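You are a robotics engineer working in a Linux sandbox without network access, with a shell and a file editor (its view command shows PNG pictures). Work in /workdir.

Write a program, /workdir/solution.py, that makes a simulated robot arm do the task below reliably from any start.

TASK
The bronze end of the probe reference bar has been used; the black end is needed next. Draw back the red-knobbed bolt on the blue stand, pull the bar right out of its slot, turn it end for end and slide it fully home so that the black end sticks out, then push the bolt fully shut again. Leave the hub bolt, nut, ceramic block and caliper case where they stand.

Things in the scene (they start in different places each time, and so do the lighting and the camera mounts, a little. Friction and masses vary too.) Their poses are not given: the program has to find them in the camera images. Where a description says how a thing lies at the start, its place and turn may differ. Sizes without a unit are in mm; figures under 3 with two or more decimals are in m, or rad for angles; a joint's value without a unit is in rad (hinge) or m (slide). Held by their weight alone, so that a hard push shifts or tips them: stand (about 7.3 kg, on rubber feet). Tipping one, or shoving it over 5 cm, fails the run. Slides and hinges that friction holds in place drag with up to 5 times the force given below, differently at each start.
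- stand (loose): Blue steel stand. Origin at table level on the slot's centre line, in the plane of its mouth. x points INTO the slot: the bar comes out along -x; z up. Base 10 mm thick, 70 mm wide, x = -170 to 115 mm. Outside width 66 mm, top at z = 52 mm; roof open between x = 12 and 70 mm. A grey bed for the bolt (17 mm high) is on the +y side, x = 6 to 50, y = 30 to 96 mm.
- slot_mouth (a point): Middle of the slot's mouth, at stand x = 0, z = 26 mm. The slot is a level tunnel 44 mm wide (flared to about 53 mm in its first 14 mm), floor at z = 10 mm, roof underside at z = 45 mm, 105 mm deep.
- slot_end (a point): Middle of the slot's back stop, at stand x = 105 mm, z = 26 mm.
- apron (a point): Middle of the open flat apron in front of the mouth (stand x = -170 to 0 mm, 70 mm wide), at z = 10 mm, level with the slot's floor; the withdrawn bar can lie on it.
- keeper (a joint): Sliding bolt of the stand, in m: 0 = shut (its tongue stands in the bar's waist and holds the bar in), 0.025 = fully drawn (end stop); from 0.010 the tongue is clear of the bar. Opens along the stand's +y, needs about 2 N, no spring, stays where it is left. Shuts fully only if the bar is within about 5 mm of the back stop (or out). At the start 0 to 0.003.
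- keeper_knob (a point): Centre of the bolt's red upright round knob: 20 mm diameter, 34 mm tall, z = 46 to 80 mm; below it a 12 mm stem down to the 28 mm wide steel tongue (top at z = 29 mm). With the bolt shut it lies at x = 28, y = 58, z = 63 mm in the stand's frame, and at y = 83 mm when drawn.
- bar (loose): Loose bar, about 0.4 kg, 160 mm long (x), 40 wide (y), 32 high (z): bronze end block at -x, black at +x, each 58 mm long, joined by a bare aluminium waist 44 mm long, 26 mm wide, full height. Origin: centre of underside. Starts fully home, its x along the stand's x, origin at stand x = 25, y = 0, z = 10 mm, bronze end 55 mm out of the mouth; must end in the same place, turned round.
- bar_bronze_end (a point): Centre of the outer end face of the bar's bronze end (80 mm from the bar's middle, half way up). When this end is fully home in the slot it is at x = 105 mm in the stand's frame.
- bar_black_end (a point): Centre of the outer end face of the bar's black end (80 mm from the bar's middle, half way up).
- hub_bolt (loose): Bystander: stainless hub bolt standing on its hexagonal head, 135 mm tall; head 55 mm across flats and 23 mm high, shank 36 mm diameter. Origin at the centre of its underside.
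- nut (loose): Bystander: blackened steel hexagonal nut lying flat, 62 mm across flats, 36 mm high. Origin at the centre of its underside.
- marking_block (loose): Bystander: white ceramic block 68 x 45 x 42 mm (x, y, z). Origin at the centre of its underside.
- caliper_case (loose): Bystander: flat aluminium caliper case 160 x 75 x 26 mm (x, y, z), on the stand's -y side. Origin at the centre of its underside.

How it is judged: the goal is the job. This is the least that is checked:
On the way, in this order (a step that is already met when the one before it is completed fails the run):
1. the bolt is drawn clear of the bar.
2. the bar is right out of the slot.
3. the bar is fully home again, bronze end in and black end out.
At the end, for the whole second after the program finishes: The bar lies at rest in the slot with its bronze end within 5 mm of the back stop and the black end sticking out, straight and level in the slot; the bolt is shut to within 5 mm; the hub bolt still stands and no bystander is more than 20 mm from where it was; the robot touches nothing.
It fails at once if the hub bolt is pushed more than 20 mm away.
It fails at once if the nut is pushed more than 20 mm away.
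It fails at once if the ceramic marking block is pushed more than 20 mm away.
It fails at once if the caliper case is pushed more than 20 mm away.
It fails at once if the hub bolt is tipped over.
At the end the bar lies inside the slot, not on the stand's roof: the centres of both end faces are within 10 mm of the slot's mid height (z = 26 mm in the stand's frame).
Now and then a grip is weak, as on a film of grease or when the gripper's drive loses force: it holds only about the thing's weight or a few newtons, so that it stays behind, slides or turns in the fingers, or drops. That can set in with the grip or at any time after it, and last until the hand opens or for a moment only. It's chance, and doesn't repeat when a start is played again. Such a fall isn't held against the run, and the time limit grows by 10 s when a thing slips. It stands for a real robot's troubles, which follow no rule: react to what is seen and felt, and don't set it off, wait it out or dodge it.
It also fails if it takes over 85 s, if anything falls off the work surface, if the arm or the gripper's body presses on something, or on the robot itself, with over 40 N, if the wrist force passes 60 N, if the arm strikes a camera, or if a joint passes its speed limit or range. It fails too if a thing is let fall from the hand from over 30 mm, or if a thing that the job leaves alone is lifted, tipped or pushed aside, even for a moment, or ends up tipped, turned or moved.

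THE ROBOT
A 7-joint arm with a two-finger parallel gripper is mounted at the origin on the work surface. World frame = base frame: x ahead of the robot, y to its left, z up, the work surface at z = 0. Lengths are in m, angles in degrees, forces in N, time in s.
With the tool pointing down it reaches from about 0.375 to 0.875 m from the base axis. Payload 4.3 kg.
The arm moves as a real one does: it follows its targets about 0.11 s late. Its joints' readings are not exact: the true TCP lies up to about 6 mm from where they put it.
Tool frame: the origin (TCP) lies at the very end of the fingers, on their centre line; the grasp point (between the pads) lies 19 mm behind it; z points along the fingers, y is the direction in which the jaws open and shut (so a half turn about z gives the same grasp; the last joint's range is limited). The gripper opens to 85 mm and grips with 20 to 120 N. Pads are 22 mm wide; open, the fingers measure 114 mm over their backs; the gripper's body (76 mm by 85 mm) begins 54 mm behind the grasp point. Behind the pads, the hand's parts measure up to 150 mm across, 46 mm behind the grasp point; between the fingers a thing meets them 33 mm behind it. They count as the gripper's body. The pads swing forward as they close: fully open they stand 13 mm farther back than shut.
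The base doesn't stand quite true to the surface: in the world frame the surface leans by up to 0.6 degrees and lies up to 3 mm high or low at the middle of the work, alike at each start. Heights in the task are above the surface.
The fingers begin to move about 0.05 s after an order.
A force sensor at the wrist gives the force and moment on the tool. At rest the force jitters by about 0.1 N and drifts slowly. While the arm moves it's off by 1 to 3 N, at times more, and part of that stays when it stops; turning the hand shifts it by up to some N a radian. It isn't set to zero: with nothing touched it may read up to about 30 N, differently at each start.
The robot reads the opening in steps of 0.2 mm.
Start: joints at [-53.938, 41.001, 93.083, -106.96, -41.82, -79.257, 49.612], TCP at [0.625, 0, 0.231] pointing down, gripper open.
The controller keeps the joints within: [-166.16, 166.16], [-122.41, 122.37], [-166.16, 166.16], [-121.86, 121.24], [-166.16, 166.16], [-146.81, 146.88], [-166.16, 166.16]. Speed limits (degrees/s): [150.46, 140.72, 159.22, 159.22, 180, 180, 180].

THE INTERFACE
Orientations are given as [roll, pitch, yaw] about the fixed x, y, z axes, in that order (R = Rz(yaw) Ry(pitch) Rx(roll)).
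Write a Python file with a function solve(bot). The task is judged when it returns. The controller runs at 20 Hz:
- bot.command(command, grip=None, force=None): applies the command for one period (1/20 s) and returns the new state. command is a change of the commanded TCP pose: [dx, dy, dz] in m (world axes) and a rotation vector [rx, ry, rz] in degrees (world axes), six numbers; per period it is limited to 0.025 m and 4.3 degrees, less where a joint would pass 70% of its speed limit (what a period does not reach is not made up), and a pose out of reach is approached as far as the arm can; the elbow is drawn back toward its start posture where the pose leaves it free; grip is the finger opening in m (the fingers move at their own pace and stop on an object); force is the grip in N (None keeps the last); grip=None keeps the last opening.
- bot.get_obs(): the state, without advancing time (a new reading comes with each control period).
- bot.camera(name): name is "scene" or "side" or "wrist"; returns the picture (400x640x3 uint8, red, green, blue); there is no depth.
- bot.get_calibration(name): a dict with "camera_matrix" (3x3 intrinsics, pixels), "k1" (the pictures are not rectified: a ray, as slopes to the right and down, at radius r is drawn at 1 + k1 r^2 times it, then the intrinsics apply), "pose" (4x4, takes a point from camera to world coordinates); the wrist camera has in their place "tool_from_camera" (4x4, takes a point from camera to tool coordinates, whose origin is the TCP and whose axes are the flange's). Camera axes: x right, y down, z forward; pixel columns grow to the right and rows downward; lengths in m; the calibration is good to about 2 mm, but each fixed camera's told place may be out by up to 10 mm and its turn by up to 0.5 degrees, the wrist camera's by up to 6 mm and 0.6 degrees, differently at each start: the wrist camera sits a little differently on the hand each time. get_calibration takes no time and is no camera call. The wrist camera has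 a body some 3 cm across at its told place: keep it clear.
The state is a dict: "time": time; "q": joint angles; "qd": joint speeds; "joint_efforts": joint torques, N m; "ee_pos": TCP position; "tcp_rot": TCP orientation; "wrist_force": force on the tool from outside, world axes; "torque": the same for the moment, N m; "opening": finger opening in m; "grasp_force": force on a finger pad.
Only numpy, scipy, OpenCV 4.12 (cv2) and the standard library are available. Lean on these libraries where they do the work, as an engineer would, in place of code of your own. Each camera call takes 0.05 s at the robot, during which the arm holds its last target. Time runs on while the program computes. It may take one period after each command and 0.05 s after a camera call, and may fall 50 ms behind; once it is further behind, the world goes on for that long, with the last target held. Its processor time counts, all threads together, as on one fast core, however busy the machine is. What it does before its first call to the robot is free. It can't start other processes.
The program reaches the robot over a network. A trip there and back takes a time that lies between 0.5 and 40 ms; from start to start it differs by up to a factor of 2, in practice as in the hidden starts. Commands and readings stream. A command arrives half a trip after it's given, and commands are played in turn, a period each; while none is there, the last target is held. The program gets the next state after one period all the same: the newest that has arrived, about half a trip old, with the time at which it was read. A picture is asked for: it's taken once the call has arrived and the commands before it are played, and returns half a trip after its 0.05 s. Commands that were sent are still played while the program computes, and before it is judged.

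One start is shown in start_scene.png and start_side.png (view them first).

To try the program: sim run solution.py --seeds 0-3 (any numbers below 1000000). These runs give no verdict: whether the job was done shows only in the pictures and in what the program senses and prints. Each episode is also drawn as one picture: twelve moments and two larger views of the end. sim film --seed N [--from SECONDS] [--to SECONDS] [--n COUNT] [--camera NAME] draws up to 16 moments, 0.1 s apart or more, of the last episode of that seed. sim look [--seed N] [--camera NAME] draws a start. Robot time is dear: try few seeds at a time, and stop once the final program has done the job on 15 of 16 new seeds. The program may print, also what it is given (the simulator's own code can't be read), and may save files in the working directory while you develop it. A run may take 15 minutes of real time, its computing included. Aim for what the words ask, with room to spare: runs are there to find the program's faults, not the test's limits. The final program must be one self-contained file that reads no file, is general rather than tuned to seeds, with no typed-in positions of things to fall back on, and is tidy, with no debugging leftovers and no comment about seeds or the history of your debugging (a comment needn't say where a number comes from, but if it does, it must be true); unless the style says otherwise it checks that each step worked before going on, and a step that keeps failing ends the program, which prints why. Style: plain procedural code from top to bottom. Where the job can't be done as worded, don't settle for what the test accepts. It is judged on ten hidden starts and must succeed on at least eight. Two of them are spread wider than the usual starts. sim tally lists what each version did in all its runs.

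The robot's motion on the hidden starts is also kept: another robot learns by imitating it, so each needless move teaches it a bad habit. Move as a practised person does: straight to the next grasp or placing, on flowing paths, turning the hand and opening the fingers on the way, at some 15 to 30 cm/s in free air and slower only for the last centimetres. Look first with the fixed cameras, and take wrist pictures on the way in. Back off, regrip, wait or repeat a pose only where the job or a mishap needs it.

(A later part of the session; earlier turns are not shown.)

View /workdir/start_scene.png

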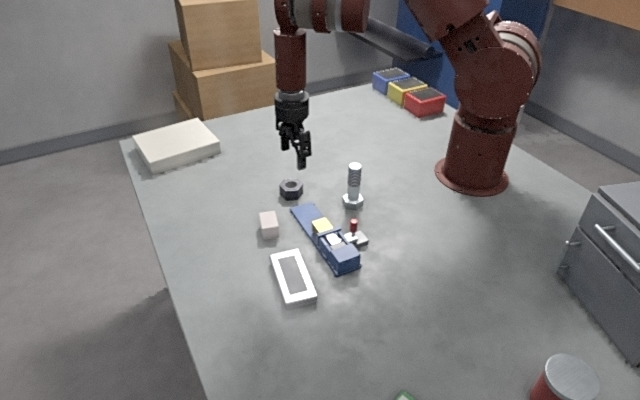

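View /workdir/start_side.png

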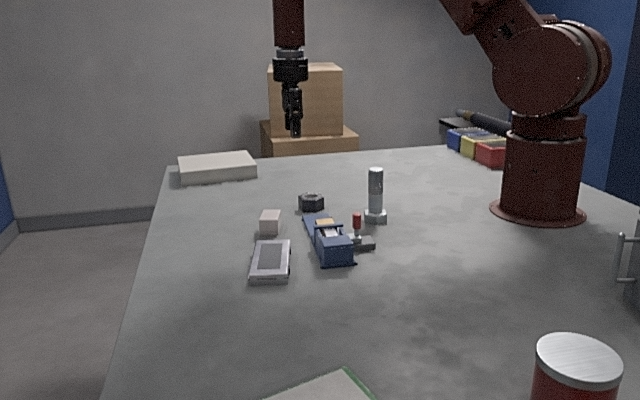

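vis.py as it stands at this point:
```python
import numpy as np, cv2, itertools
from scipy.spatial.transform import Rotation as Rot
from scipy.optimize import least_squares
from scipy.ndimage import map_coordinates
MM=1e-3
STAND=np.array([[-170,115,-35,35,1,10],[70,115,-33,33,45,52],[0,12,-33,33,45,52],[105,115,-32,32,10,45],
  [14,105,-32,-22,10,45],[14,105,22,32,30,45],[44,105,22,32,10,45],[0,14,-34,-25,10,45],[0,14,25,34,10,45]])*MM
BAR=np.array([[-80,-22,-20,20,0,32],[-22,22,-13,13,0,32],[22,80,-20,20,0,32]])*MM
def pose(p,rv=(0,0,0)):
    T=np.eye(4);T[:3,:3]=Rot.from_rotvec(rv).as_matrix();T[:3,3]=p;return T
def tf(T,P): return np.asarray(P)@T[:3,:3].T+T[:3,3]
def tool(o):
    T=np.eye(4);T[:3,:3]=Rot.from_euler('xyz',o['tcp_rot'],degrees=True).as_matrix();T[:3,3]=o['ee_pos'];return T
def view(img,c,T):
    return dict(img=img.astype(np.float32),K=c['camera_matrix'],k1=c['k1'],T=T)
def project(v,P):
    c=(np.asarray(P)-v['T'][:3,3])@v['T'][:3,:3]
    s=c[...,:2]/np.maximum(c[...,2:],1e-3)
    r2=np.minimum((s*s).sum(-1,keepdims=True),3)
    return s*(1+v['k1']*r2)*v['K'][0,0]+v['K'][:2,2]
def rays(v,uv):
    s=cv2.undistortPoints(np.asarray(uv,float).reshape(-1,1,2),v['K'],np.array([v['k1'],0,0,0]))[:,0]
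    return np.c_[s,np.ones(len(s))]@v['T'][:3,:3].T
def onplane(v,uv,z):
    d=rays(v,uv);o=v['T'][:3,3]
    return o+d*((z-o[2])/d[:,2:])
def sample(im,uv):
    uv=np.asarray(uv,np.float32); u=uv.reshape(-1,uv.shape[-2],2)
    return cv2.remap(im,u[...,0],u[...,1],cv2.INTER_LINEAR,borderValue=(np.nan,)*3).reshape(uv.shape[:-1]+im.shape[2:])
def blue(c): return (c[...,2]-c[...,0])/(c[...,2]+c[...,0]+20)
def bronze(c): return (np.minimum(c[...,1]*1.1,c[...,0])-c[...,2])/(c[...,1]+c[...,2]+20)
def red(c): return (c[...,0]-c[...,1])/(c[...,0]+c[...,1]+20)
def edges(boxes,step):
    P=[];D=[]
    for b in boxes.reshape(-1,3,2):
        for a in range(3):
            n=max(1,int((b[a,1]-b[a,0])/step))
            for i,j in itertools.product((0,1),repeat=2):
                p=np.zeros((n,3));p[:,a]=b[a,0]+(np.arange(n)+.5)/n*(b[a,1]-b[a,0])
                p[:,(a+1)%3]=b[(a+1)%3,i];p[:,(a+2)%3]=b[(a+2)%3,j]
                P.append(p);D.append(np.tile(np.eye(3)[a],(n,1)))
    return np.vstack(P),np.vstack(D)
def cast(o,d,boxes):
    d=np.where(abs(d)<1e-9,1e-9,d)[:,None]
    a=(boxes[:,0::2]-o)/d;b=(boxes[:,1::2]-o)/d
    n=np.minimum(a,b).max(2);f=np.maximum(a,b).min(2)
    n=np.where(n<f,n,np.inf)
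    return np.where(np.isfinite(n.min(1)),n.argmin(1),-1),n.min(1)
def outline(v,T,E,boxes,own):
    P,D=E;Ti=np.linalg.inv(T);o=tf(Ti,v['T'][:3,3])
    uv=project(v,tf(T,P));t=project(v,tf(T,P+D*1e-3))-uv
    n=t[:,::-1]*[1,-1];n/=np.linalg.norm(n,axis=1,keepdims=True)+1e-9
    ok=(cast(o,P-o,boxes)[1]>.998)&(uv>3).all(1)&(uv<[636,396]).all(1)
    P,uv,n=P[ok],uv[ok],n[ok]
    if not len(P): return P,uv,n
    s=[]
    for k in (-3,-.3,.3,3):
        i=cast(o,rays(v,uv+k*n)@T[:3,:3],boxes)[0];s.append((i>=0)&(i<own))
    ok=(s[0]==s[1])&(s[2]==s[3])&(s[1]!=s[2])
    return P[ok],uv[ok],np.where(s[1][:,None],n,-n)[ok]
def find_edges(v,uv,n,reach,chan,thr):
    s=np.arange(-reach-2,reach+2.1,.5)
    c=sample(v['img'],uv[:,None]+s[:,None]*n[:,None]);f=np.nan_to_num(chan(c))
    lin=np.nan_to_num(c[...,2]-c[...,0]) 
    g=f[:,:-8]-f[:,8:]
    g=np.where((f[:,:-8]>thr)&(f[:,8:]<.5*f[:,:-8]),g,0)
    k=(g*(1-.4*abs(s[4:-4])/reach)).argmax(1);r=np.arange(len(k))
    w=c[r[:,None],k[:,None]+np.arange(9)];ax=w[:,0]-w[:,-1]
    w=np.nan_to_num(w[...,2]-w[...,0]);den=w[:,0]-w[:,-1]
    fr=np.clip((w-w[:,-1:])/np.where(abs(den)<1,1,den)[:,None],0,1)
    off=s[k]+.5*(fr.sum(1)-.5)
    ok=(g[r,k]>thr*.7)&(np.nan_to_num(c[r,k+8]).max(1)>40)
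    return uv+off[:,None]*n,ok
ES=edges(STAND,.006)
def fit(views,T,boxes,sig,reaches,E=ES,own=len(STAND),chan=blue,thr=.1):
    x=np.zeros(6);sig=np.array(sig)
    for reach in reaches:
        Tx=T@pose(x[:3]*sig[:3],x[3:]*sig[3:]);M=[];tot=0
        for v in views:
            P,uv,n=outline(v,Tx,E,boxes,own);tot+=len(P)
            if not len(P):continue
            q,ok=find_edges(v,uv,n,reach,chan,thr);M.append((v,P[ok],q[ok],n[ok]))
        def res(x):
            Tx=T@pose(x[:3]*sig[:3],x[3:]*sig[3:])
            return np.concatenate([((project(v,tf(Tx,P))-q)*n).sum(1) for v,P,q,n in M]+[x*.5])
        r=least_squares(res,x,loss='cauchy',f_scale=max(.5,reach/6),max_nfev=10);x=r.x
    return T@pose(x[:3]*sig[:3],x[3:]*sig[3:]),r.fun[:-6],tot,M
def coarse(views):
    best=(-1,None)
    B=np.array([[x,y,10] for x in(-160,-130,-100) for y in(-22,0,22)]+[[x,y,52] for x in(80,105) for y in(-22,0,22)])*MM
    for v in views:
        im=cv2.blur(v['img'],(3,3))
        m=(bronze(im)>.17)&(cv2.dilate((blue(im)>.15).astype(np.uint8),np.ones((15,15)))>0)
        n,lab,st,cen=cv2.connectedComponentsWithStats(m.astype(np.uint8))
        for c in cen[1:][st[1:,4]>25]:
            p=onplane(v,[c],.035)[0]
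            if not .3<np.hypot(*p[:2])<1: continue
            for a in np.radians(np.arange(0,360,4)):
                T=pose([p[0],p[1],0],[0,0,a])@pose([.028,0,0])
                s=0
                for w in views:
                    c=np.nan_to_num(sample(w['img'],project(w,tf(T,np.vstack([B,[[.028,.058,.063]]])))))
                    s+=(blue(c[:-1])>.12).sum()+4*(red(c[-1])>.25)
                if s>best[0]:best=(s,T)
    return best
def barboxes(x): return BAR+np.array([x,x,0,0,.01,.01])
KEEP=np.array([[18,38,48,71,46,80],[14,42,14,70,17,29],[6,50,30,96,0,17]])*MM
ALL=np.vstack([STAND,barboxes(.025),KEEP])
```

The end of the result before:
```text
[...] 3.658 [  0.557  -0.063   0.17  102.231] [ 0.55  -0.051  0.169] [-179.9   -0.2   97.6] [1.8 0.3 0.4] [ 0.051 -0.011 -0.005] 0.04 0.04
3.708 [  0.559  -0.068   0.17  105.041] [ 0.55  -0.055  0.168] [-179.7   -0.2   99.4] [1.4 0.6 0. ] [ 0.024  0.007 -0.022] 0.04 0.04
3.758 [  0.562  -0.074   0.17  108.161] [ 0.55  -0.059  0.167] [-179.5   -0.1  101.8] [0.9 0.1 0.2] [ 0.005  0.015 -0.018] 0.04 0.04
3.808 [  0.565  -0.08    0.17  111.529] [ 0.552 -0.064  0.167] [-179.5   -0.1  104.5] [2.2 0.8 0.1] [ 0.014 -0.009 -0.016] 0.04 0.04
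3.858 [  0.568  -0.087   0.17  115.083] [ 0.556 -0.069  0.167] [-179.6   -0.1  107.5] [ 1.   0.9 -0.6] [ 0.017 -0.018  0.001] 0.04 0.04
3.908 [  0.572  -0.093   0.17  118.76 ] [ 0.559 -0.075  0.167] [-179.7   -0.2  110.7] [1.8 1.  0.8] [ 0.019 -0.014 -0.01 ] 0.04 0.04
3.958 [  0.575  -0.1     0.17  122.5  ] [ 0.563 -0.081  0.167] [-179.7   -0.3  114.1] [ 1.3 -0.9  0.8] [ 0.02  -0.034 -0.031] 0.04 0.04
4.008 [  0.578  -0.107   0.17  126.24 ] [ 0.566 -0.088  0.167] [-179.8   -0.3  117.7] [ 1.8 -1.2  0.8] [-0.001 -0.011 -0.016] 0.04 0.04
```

```bash
cd /workdir; cat > plot.py <<'E'
import numpy as np,cv2
def plot(fn,t,rows,W=1700,H=200):
    ims=[]
    for name,Y in rows:
        Y=np.asarray(Y,float).reshape(len(t),-1);im=np.full((H,W,3),255,np.uint8);lo,hi=np.nanmin(Y),np.nanmax(Y)+1e-9
        X=(t-t[0])/(t[-1]-t[0])*(W-1);f=lambda y:H-5-(y-lo)/(hi-lo)*(H-20)
        for s in range(int(t[0])+1,int(t[-1])+1):
            x=int((s-t[0])/(t[-1]-t[0])*(W-1));cv2.line(im,(x,0),(x,H),(225,)*3);cv2.putText(im,str(s),(x,H-3),0,.4,(0,0,0))
        cv2.line(im,(0,int(f(0))),(W,int(f(0))),(150,)*3);cv2.line(im,(0,0),(W,0),(0,)*3)
        for j in range(Y.shape[1]):cv2.polylines(im,[np.int32(np.c_[X,f(Y[:,j])])],False,[(0,0,255),(0,160,0),(255,0,0),(0,0,0),(200,0,200),(0,180,180),(180,180,0)][j],1,cv2.LINE_AA)
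        cv2.putText(im,f'{name} [{lo:.3g},{hi:.3g}]',(5,14),0,.5,(0,0,0));ims.append(im)
    cv2.imwrite(fn,np.vstack(ims))
E
python3 -c "
import pickle,numpy as np,cv2
from plot import plot
L,P,F=pickle.load(open('e/x0.pkl','rb'))
t=np.array([o['time'] for x,g,o in L]);X=np.array([x for x,g,o in L]);A=lambda k:np.array([o[k] for x,g,o in L])
Xd=np.c_[[np.interp(t-.14,t,X[:,i]) for i in range(4)]].T
r=A('tcp_rot');r[:,0]=(r[:,0]%360)-180
plot('a.png',t,[('pos',X[:,:3]),('q',A('q')),('err',(A('ee_pos')-Xd[:,:3])*1e3),('rot',np.c_[r[:,:2],r[:,2]-Xd[:,3]]),('F',A('wrist_force')),('M',A('torque'))])
I=[p[2][:,:,::-1] for p in P][:9]
cv2.imwrite('b.png',np.vstack([np.hstack(I[i:i+3]) for i in(0,3,6)]))
"
```

View /workdir/a.png

View /workdir/b.png

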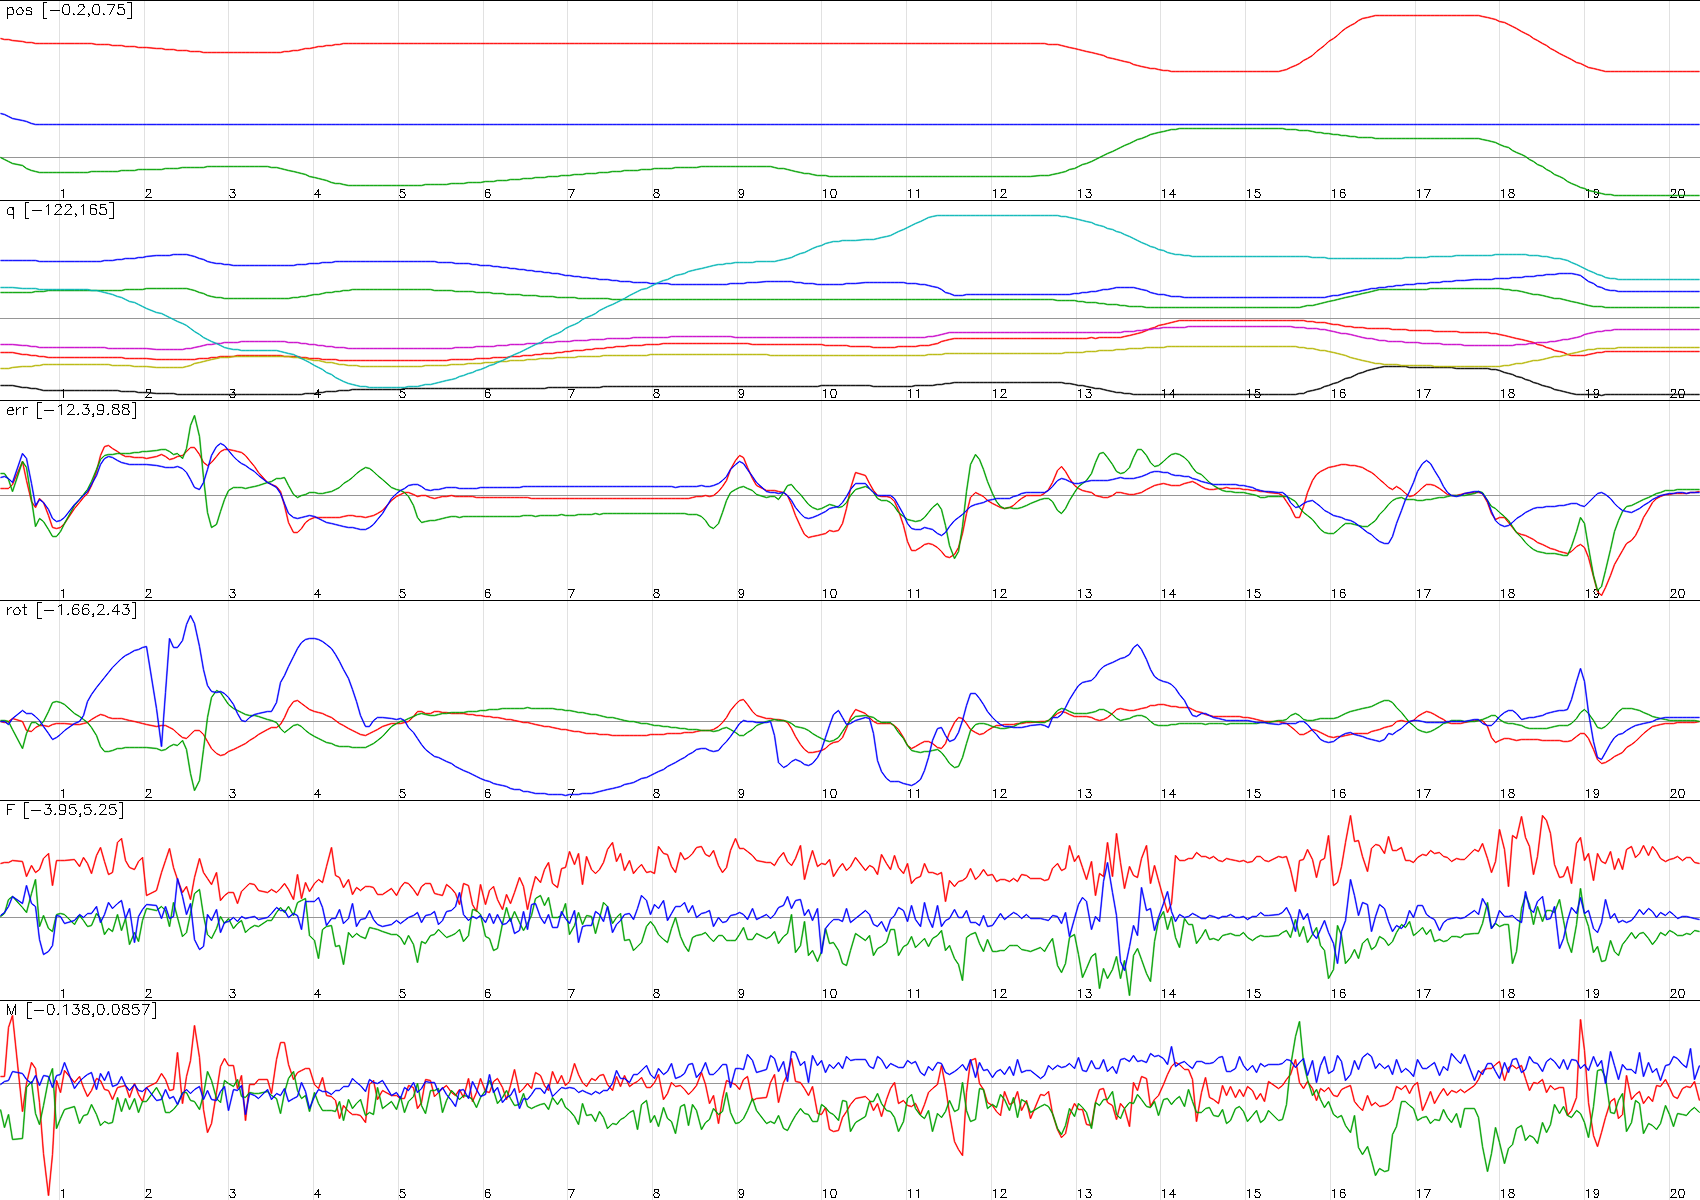

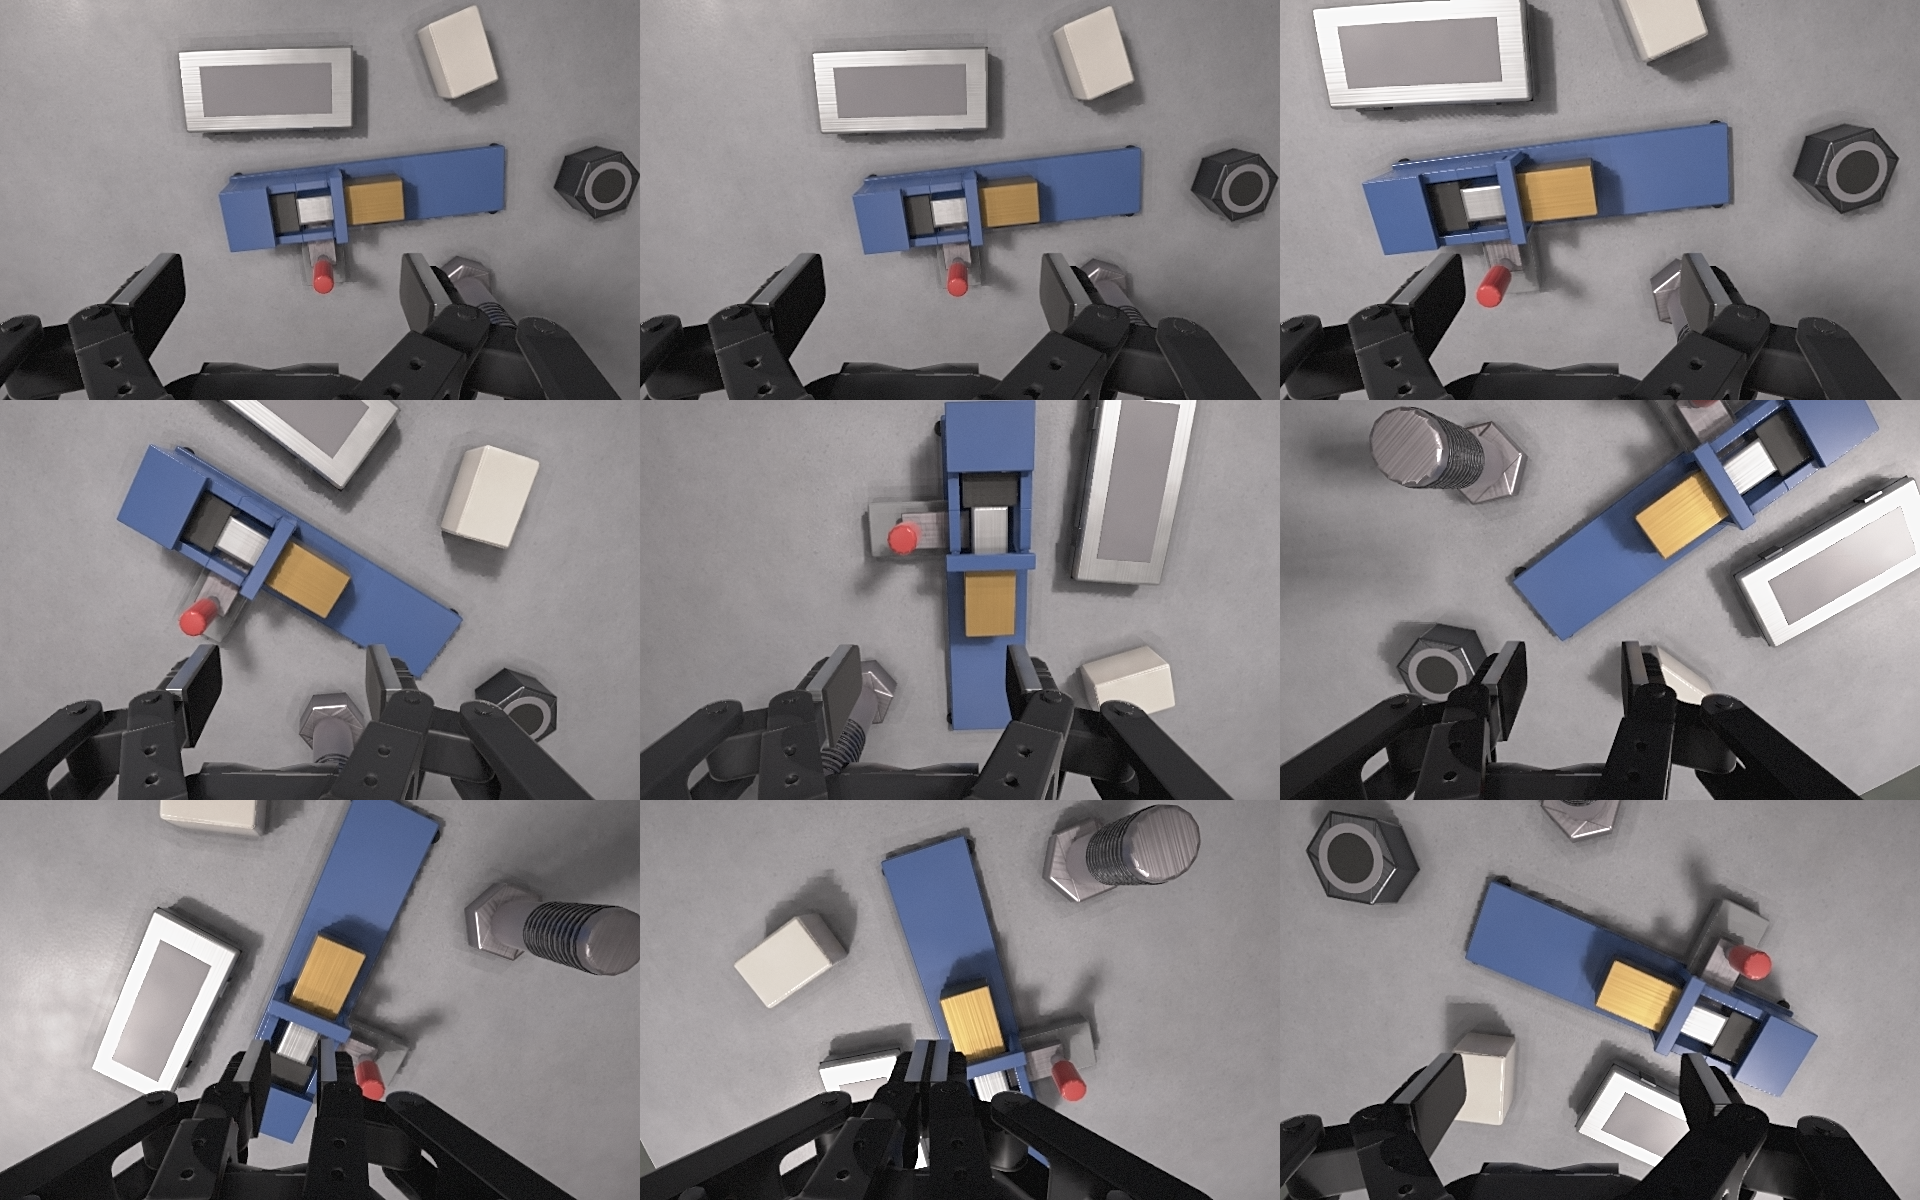

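```bash
cd /workdir; cat > t2.py <<'E'
from vis import *
import pickle
np.set_printoptions(precision=2,suppress=True,linewidth=200)
L,P,F=pickle.load(open('e/x0.pkl','rb'))
c=F['wrist'][1];X=c['tool_from_camera']
sh=lambda T:np.r_[T[:3,3]*1e3,Rot.from_matrix(T[:3,:3]).as_euler('xyz',degrees=True)]
T0=pose([.5846,-.0343,.002],[0,0,np.radians(96.7)])
O=[]
for tag,a,im,b in P[:9]:
    v=view(im,c,tool(a)@X)
    T,r,tot,M=fit([v],T0,ALL,[.02,.02,.01,.02,.02,.1],(25,10,4,2));print(tag,sh(T),len(r),tot,np.median(abs(r)).round(2))
    if tag=='still':O.append((tool(a),M[0]))
def res(x):
    T=T0@pose(x[:3],x[3:6]);Xc=pose(x[6:9])@X@pose([0,0,0],x[9:12]);R=[]
    for H,(v,Pp,q,n) in O:
        v=dict(v,T=H@Xc);R.append(((project(v,tf(T,Pp))-q)*n).sum(1))
    return np.concatenate(R)
r=least_squares(res,np.zeros(12),loss='soft_l1',f_scale=.5,x_scale=.01);x=r.x
print(sh(T0@pose(x[:3],x[3:6])),x[6:9]*1e3,np.degrees(x[9:]),np.median(abs(r.fun)))
Xc=pose(x[6:9])@X@pose([0,0,0],x[9:12])
ims=[]
for i,back in((0,13),(4,5),(5,2),(7,0)):
    tag,a,im,b=P[i];v=view(im,c,Xc);h=a['opening']*500
    B=np.array([[-11,11,h,h+7,-37-back,-back],[-11,11,-h-7,-h,-37-back,-back]])*MM
    Z=cv2.resize((255*(im[:,:,::-1]/255.)**.6).astype(np.uint8),None,fx=4,fy=4,interpolation=cv2.INTER_CUBIC)
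    for u in project(v,edges(B,.002)[0]):cv2.circle(Z,tuple(np.int32(u*4+2)),1,(0,255,0),-1)
    ims.append(Z[920:1400,400:1950])
cv2.imwrite('a.png',np.vstack(ims))
E
python3 t2.py
```

View /workdir/a.png

```text
still [584.71 -34.06   2.15  -2.11   0.    96.63] 141 159 0.12
mov [584.23 -32.53   3.6   -2.06  -0.02  96.58] 142 158 0.12
still [583.58 -33.22   3.71   1.99   0.26  96.74] 137 165 0.18
mov [585.62 -34.69   4.11   1.14  -0.34  95.44] 153 177 0.1
still [586.87 -38.66  -5.6   -1.17   2.02  96.15] 104 145 0.15
still [585.13 -33.26   3.84   2.03   0.38  96.56] 108 141 0.12
still [586.06 -32.24   3.89   2.24   0.59  96.53] 107 146 0.14
still [585.92 -32.93   4.86   0.37   0.49  96.31] 93 150 0.09
still [587.28 -32.75   4.39   1.94   0.35  96.33] 119 162 0.13
[586.28 -33.48  -0.84   1.22  -0.14  95.61] [0.64 3.64 4.67] [ 0.16 -0.6   0.85] 0.4511683675311785
```

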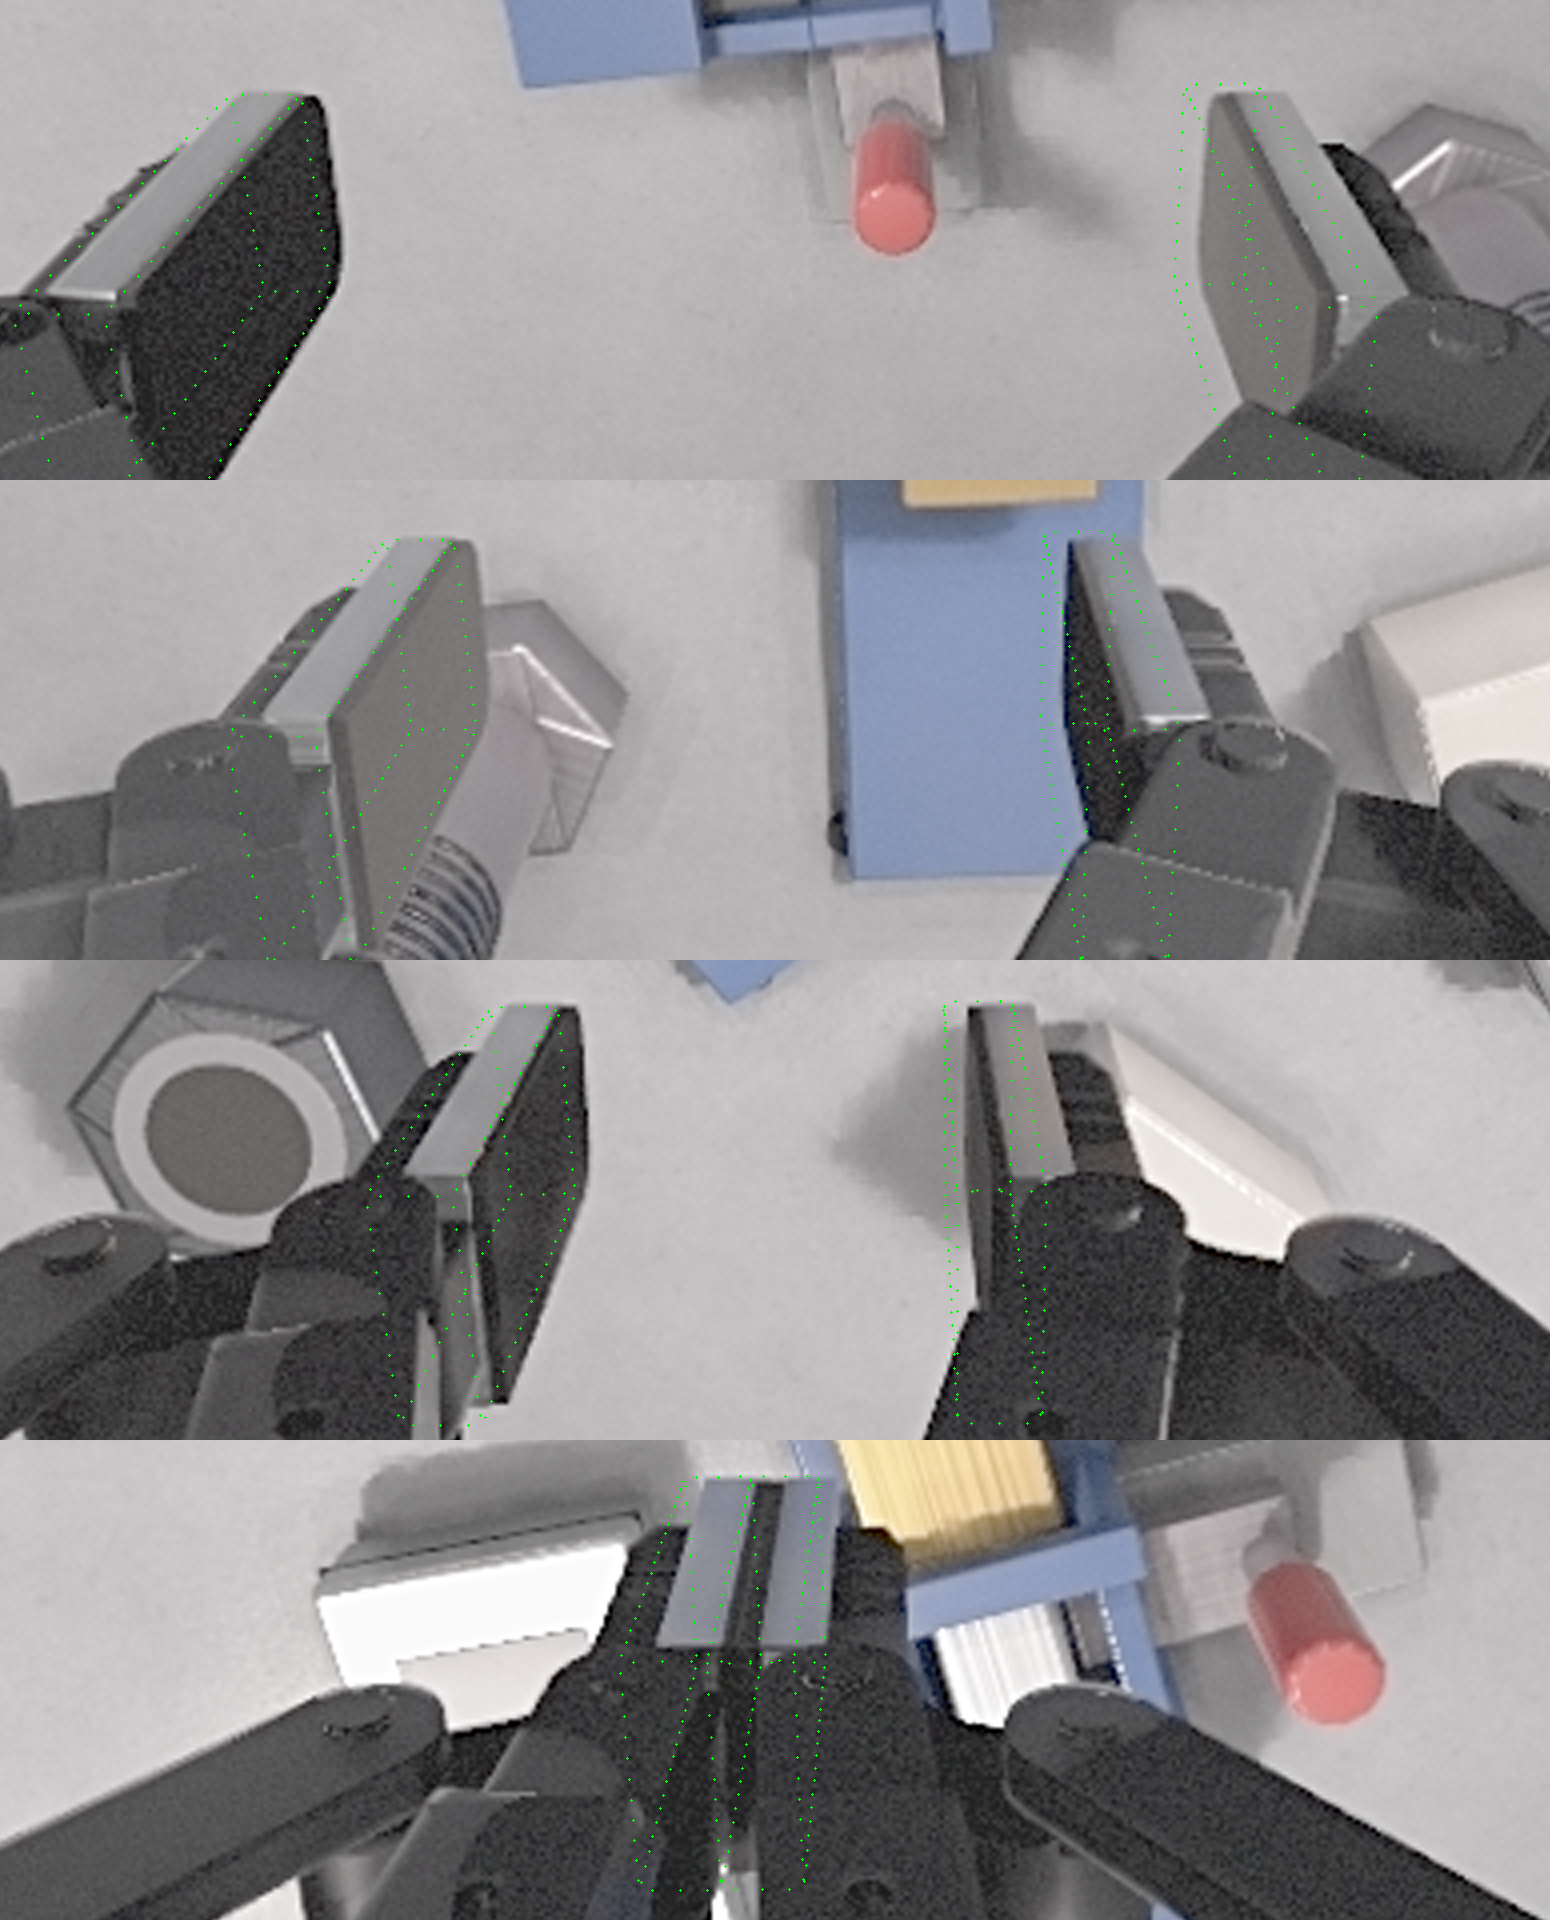

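```bash
cd /workdir; cat >> vis.py <<'E'

def pad_outline(opening,back=13.,th=7.5):
    P=[];N=[];h=opening*500
    for s in(-1,1):
        for y in np.linspace(2,6,5):P.append([11,s*(h+y),-back]);N.append([0,s,0])
        for x in np.linspace(-7,7,8):P.append([x,s*h,-back]);N.append([1,0,0])
        for z in np.linspace(4,22,7):P.append([-11,s*h,-back-z]);N.append([0,0,1])
        for z in np.linspace(2,9,4):P.append([11,s*(h+th),-back-z]);N.append([0,0,1])
    return np.array(P)*MM,np.array(N,float)
def mount(img,c,opening,**kw):
    X=c['tool_from_camera'];v=view(img,c,X);P,D=pad_outline(opening,**kw)
    t=project(v,P+D*MM)-project(v,P);n=t[:,::-1]*[1,-1];n/=np.linalg.norm(n,axis=1,keepdims=True)
    im=cv2.GaussianBlur(np.sqrt(v['img']),(0,0),.8)
    def step(uv,n): return np.nan_to_num(np.linalg.norm(sample(im,uv+n)-sample(im,uv-n),axis=-1))
    g=np.arange(-7.5,7.6,.75)*MM;G=np.array(list(itertools.product(g,g,g[::2])))
    S=np.minimum(step(project(v,P-G[:,None]),1.5*n),3).mean(1)
    x=np.r_[G[S.argmax()],0,0,0];sig=np.array([.004]*3+[.005]*3)
    cam=lambda x:dict(v,T=pose(x[:3])@X@pose([0,0,0],x[3:]))
    for reach in(3,1.5):
        uv=project(cam(x),P);s=np.arange(-reach,reach+.01,.25)
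        e=step(uv[:,None]+s[:,None]*n[:,None],.7*n[:,None]);q=uv+s[e.argmax(1)][:,None]*n;ok=e.max(1)>.4
        r=least_squares(lambda x:np.r_[((project(cam(x),P)-q)*n).sum(1)[ok],.7*x/sig],x,loss='soft_l1',f_scale=.7,x_scale=sig);x=r.x
    return cam(x)['T'],x,S.max(),((project(cam(x),P)-q)*n).sum(1),q
E
cat > t3.py <<'E'
from vis import *
import pickle,time
np.set_printoptions(precision=2,suppress=True,linewidth=200)
R=[];ims=[];Xs=[]
for k in range(8):
    D=pickle.load(open(f'd/s{k}.pkl','rb'));t=time.time()
    X,x,s,r,q=mount(D['wrist'],D['cwrist'],D['obs']['opening']);R.append(r);Xs.append(X)
    print(k,x[:3]*1e3,np.degrees(x[3:]),s,np.median(abs(r)),time.time()-t)
    Z=cv2.resize(D['wrist'][:,:,::-1],None,fx=2,fy=2)
    for u in q:cv2.circle(Z,tuple(np.int32(u*2+1)),1,(0,255,0),-1)
    ims.append(Z[460:700,200:1000])
print(np.median(R,0).reshape(2,-1))
cv2.imwrite('a.png',np.vstack([np.hstack(ims[i:i+2]) for i in(0,2,4,6)]))
# stand dimensions
views=[]
init={0:(629.6,40.5,58.2),1:(486.5,270.2,122.4),2:(639.2,51.4,62.9),3:(584.6,-34.3,96.7),5:(488.7,119.8,76.3),6:(491.2,1.9,82.5),7:(587,142,72.6)}
for k,p in init.items():
    D=pickle.load(open(f'd/s{k}.pkl','rb'));views.append((view(D['wrist'],D['cwrist'],tool(D['obs'])@Xs[k]),p))
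L,P,F=pickle.load(open('e/x0.pkl','rb'))
for tag,a,im,b in P[2:9]: views.append((view(im,F['wrist'][1],tool(a)@Xs[3]),init[3]))
A=[]
for v,p in views:
    T,r,tot,M=fit([v],pose([p[0]*MM,p[1]*MM,0],[0,0,np.radians(p[2])]),ALL,[.02,.02,.01,.005,.005,.1],(20,8,4,4));A.append((T,M[0]))
    print(T[:3,3]*1e3,Rot.from_matrix(T[:3,:3]).as_euler('xyz',degrees=True))
keys={}
def ids(P):
    out=[]
    for p in np.round(P*1e3,3):
        row=[]
        for a in range(3):
            c=abs(p[a]) if a==1 else p[a]
            if abs(c-round(c))<1e-3 and any(abs(STAND[:,2*a:2*a+2]*1e3-p[a]).ravel()<1e-3):
                key=(a,int(round(c)),'' if a!=1 else 'front' if -.1<p[0]<14 and p[2]>10 else '');row.append(keys.setdefault(key,len(keys)))
            else:row.append(-1)
        out.append(row)
    return np.array(out)
I=[ids(m[1]) for T,m in A];nk=len(keys);K=list(keys)
sg=np.array([.0001 if k[:2] in((0,-170),(0,0),(2,10),(2,52)) else .003 for k in K])
def res(x):
    d=np.r_[x[:nk],0];R=[x[:nk]/sg]
    for j,((T,(v,P,q,n)),i) in enumerate(zip(A,I)):
        y=x[nk+6*j:nk+6*j+6];Q=P+d[i]*np.c_[np.ones(len(P)),np.sign(P[:,1]),np.ones(len(P))]
        Tn=T@pose(y[:3],y[3:]);R+=[((project(v,tf(Tn,Q))-q)*n).sum(1),Tn[2,:2]/.01]
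    return np.concatenate(R)
r=least_squares(res,np.zeros(nk+6*len(A)),loss='soft_l1',f_scale=.4,x_scale=.01)
for j,k in enumerate(K):print(k,round(r.x[j]*1e3,2),sum((i==j).sum() for i in I))
for j,(T,m) in enumerate(A):
    y=r.x[nk+6*j:nk+6*j+6];T=T@pose(y[:3],y[3:]);print(T[:3,3]*1e3,Rot.from_matrix(T[:3,:3]).as_euler('xyz',degrees=True))
E
python3 t3.py
```

View /workdir/a.png

```text
0 [ 3.56 -1.82  4.22] [ 0.49 -0.11  0.19] 2.5326777 0.6584418081282222 0.06495261192321777
1 [3.24 4.55 3.34] [ 0.27 -0.31 -0.02] 2.6693113 0.5162264185645902 0.046219825744628906
2 [ 4.72 -1.19  1.96] [ 0.39 -0.16 -0.32] 2.6782062 0.7575537432135475 0.04173612594604492
3 [0.42 0.25 5.21] [ 0.29 -0.3  -0.02] 2.6403615 0.4618027392071777 0.04465031623840332
4 [-0.14  0.25 -2.09] [ 0.23 -0.23  0.12] 2.4010808 0.5053289338288134 0.04372525215148926
5 [-3.12 -1.12  0.21] [ 0.15 -0.35 -0.41] 2.442349 0.7175356675835571 0.04993629455566406
6 [ 0.86 -1.65  6.78] [ 0.32 -0.18  0.1 ] 2.48843 0.6929048425939525 0.04140019416809082
7 [0.63 1.61 3.86] [ 0.38 -0.15 -0.09] 2.4798338 0.7649613711388858 0.04048299789428711
[[-1.45 -1.45 -1.18 -1.09 -1.09  0.11  0.61  0.55  0.64  0.47  0.55  0.63  0.48 -1.45 -1.45 -1.32 -1.45 -1.46 -1.45 -1.29 -0.06 -0.18  0.03 -0.02]
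 [ 0.68  0.28  0.01  0.01  0.06  0.23 -0.14 -0.22 -0.29 -0.28 -0.26 -0.26 -0.22  1.56  1.56  1.57  1.57  1.52  0.89 -0.99 -0.27 -0.12 -0.24 -0.18]]
[636.36  42.99  -1.29] [ 4.44 -0.79 58.  ]
[491.79 267.51  -0.25] [  0.15  -0.02 122.37]
[646.16  53.95  -4.82] [ 0.39  1.01 63.16]
[586.85 -32.33  -3.79] [-1.98 -0.28 96.57]
[486.45 122.64  -1.79] [-2.59  0.11 76.44]
[494.13   4.99  -4.18] [-3.34 -0.11 82.38]
[590.18 141.16  -1.73] [-2.66  0.71 72.71]
[585.68 -31.81  -1.63] [ 0.98 -0.01 96.65]
[586.5  -32.37  -1.17] [ 0.85 -0.73 95.35]
[585.13 -36.65 -10.79] [-0.8   1.63 96.08]
[582.83 -33.53  -1.66] [ 2.29  0.4  96.47]
[588.62 -33.49  -1.33] [ 1.48  0.6  96.33]
[587.12 -35.31  -0.79] [ 0.02  0.86 96.2 ]
[586.35 -35.05  -1.4 ] [ 1.95  0.65 96.24]
(1, 35, '') -0.05 861
(2, 1, '') 1.52 442
(2, 10, '') 0.0 540
(0, -170, '') -0.0 151
(0, 115, '') 0.37 132
(1, 33, '') -2.09 81
(2, 52, '') -0.01 258
(0, 70, '') 0.21 14
(2, 45, '') 3.02 268
(1, 33, 'front') 0.58 28
(0, 0, '') 0.0 169
(0, 12, '') 0.09 63
(1, 32, '') -1.8 149
(1, 22, '') -1.42 95
(2, 30, '') 6.16 46
(1, 34, 'front') -1.65 53
(0, 14, '') 0.14 17
(1, 25, '') -0.85 5
(0, 44, '') -1.18 1
(1, 25, 'front') -0.11 3
(1, 34, '') -1.78 12
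[636.52  42.76  -1.51] [ 2.01 -0.71 57.97]
[492.77 265.88   1.66] [  0.59   0.12 122.36]
[646.72  53.9   -1.96] [-0.02  0.1  63.05]
[587.2  -32.29  -2.91] [-1.13 -0.56 96.5 ]
[486.41 122.38  -2.15] [-0.6  -0.25 76.24]
[494.13   4.92  -4.87] [-1.68  0.08 82.43]
[590.12 140.95  -1.8 ] [-0.39  0.15 72.54]
[585.88 -32.13  -1.56] [ 0.08 -0.22 96.62]
[586.61 -32.46  -1.31] [-0.15 -0.68 95.39]
[584.53 -33.4   -2.21] [-1.35 -0.02 96.2 ]
[582.85 -33.9   -2.17] [-0.09  0.34 96.54]
[588.67 -33.95  -0.8 ] [ 0.29  0.13 96.41]
[587.28 -35.44  -0.52] [-2.01  0.25 96.28]
[586.37 -35.36  -1.51] [-0.4   0.36 96.3 ]
```

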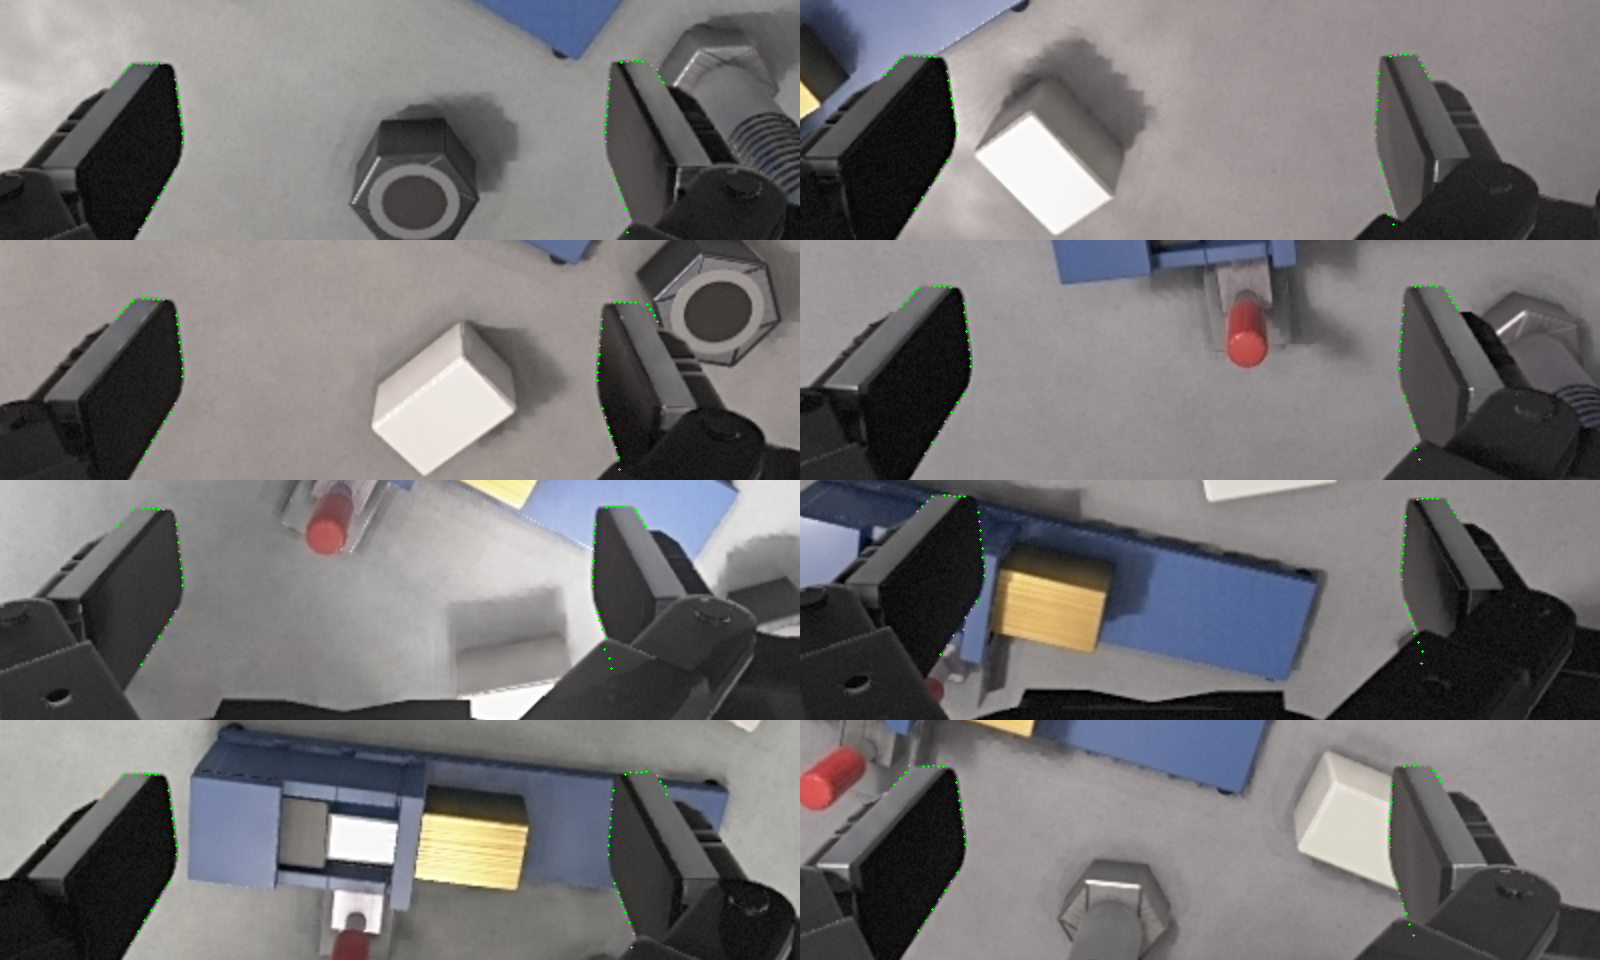

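```bash
cd /workdir; python3 - <<'E'
s=open('vis.py').read()
a=s.index('STAND=');b=s.index('BAR=')
s=s[:a]+'''STAND=np.array([[-170,115,-35,35,2,10],[70,115,-30,30,10,52],[0,12,-33,33,45,52],
  [14,70,-30,-22,10,45],[14,70,22,30,31,45],[44,70,22,30,10,45],[0,14,-32,-25,10,45],[0,14,25,32,10,45]])*MM
'''+s[b:]
s=s.replace("    return P[ok],uv[ok],np.where","    ok&=(abs(P[:,1])>.027)|(P[:,0]<.0125)|(P[:,0]>.11)\n    return P[ok],uv[ok],np.where")
open('vis.py','w').write(s)
E
python3 t3.py | tail -36
cat > t4.py <<'E'
from vis import *
import pickle
np.set_printoptions(precision=2,suppress=True,linewidth=200)
A=[]
for k in range(8):
    D=pickle.load(open(f'd/s{k}.pkl','rb'));c=D['cwrist'];X=c['tool_from_camera'];v=view(D['wrist'],c,X)
    Xc,x,s,r,_=mount(D['wrist'],c,D['obs']['opening']);P,Dd=pad_outline(D['obs']['opening'])
    w=dict(v,T=Xc);uv=project(w,P);t=project(w,P+Dd*MM)-uv;n=t[:,::-1]*[1,-1];n/=np.linalg.norm(n,axis=1,keepdims=True)
    im=cv2.GaussianBlur(v['img'],(0,0),.7);s=np.arange(-4,4.01,.1);u=uv[:,None]+s[:,None]*n[:,None]
    e=np.linalg.norm(sample(im,u+.7*n[:,None])-sample(im,u-.7*n[:,None]),axis=-1)
    A.append((v,X,P,uv+s[e.argmax(1)][:,None]*n,n,x))
g=np.tile(np.repeat([0,1,2,3],[5,8,7,4]),2)
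def geo(p,P):
    Q=P.copy();s=np.sign(P[:,1]);Q[g==0,0]-=p[0];Q[g==2,0]+=p[0];Q[g==3,0]-=p[0]
    Q[g==1,1]+=p[1]*s[g==1];Q[g==2,1]+=p[2]*s[g==2];Q[g==3,1]+=p[3]*s[g==3];Q[:,1]+=s*p[4]*(P[:,2]+.013)*10;return Q
def res(z):
    R=[]
    for j,(v,X,P,q,n,x) in enumerate(A):
        x=z[5+6*j:11+6*j];R+=[((project(dict(v,T=pose(x[:3])@X@pose([0,0,0],x[3:])),geo(z,P))-q)*n).sum(1),.3*x/([.0035]*3+[.004]*3)]
    return np.concatenate(R)
r=least_squares(res,np.r_[np.zeros(5),np.ravel([a[5] for a in A])],loss='soft_l1',f_scale=.3,x_scale=.001)
print(r.x[:5]*1e3);x=r.x[5:].reshape(-1,6);print(np.c_[x[:,:3]*1e3,np.degrees(x[:,3:])]);print(np.median(r.fun.reshape(8,-1)[:,:48],0).reshape(2,-1))
E
python3 t4.py
```

```text
[588.21 -33.61  -0.49] [-0.02  0.28 96.66]
[586.91 -35.31  -0.57] [-0.6   0.69 96.33]
[586.3  -34.92  -1.67] [-0.04  0.8  96.28]
(1, 35, '') -0.09 873
(2, 2, '') 0.51 439
(2, 10, '') -0.01 559
(0, -170, '') 0.0 148
(0, 115, '') -0.15 150
(1, 30, '') -0.32 251
(2, 52, '') 0.01 261
(0, 70, '') 0.19 10
(2, 31, '') -0.1 14
(1, 33, 'front') -0.06 39
(0, 0, '') -0.0 172
(2, 45, '') 1.13 220
(1, 30, 'front') 0.01 16
(0, 12, '') -0.19 77
(1, 32, 'front') -2.1 38
(1, 25, 'front') -0.46 4
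(0, 14, '') -1.36 7
(1, 32, '') -0.16 7
(1, 25, '') 1.75 1
[636.74  42.75  -0.87] [ 0.57 -0.78 58.02]
[493.23 265.11   3.52] [ -0.     0.13 122.38]
[646.97  53.99  -0.56] [ 0.04 -0.15 63.04]
[587.36 -31.95  -1.15] [-0.76 -0.94 96.53]
[486.97 122.4   -1.23] [-0.89 -0.17 76.3 ]
[487.7   10.52 -19.83] [ 0.3   5.6  84.87]
[590.35 140.86  -0.47] [-0.16 -0.04 72.58]
[585.74 -32.04  -0.77] [-0.19 -0.26 96.79]
[586.72 -32.31  -0.29] [-0.51 -0.9  95.4 ]
[584.5  -32.81  -0.62] [-0.74 -0.4  96.12]
[582.69 -33.68  -1.56] [ 0.01  0.37 96.59]
[588.25 -33.77  -0.13] [-0.1   0.14 96.67]
[586.89 -35.32  -0.25] [-0.93  0.63 96.35]
[586.25 -35.09  -1.4 ] [-0.32  0.59 96.32]
[0.37 0.14 0.81 0.72 0.82]
[[ 4.08 -1.77  3.4   0.39 -0.06  0.41]
 [ 3.71  4.28  2.5   0.17 -0.15  0.2 ]
 [ 5.98  0.36  1.32  0.04 -0.64 -0.21]
 [ 1.37  0.25  4.52 -0.02 -0.26  0.1 ]
 [ 1.03  2.62 -2.22 -0.22 -0.99  0.46]
 [-2.6  -0.69 -0.71  0.05 -0.46 -0.21]
 [ 1.44 -1.84  5.92  0.22 -0.06  0.23]
 [ 1.56  1.96  2.97  0.18 -0.2   0.17]]
[[-0.44 -0.46 -0.2  -0.03 -0.04 -0.33  0.14  0.17  0.13  0.18  0.14  0.22  0.24  0.06  0.05 -0.01  0.09 -0.   -0.2  -0.03 -0.37 -0.34 -0.49 -0.34]
 [ 0.02 -0.12 -0.11 -0.19 -0.16  0.4   0.1  -0.09  0.04  0.2   0.11 -0.06  0.09 -0.03  0.05  0.09  0.23  0.06  0.37 -3.85 -0.88 -0.64 -0.53 -0.6 ]]
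```

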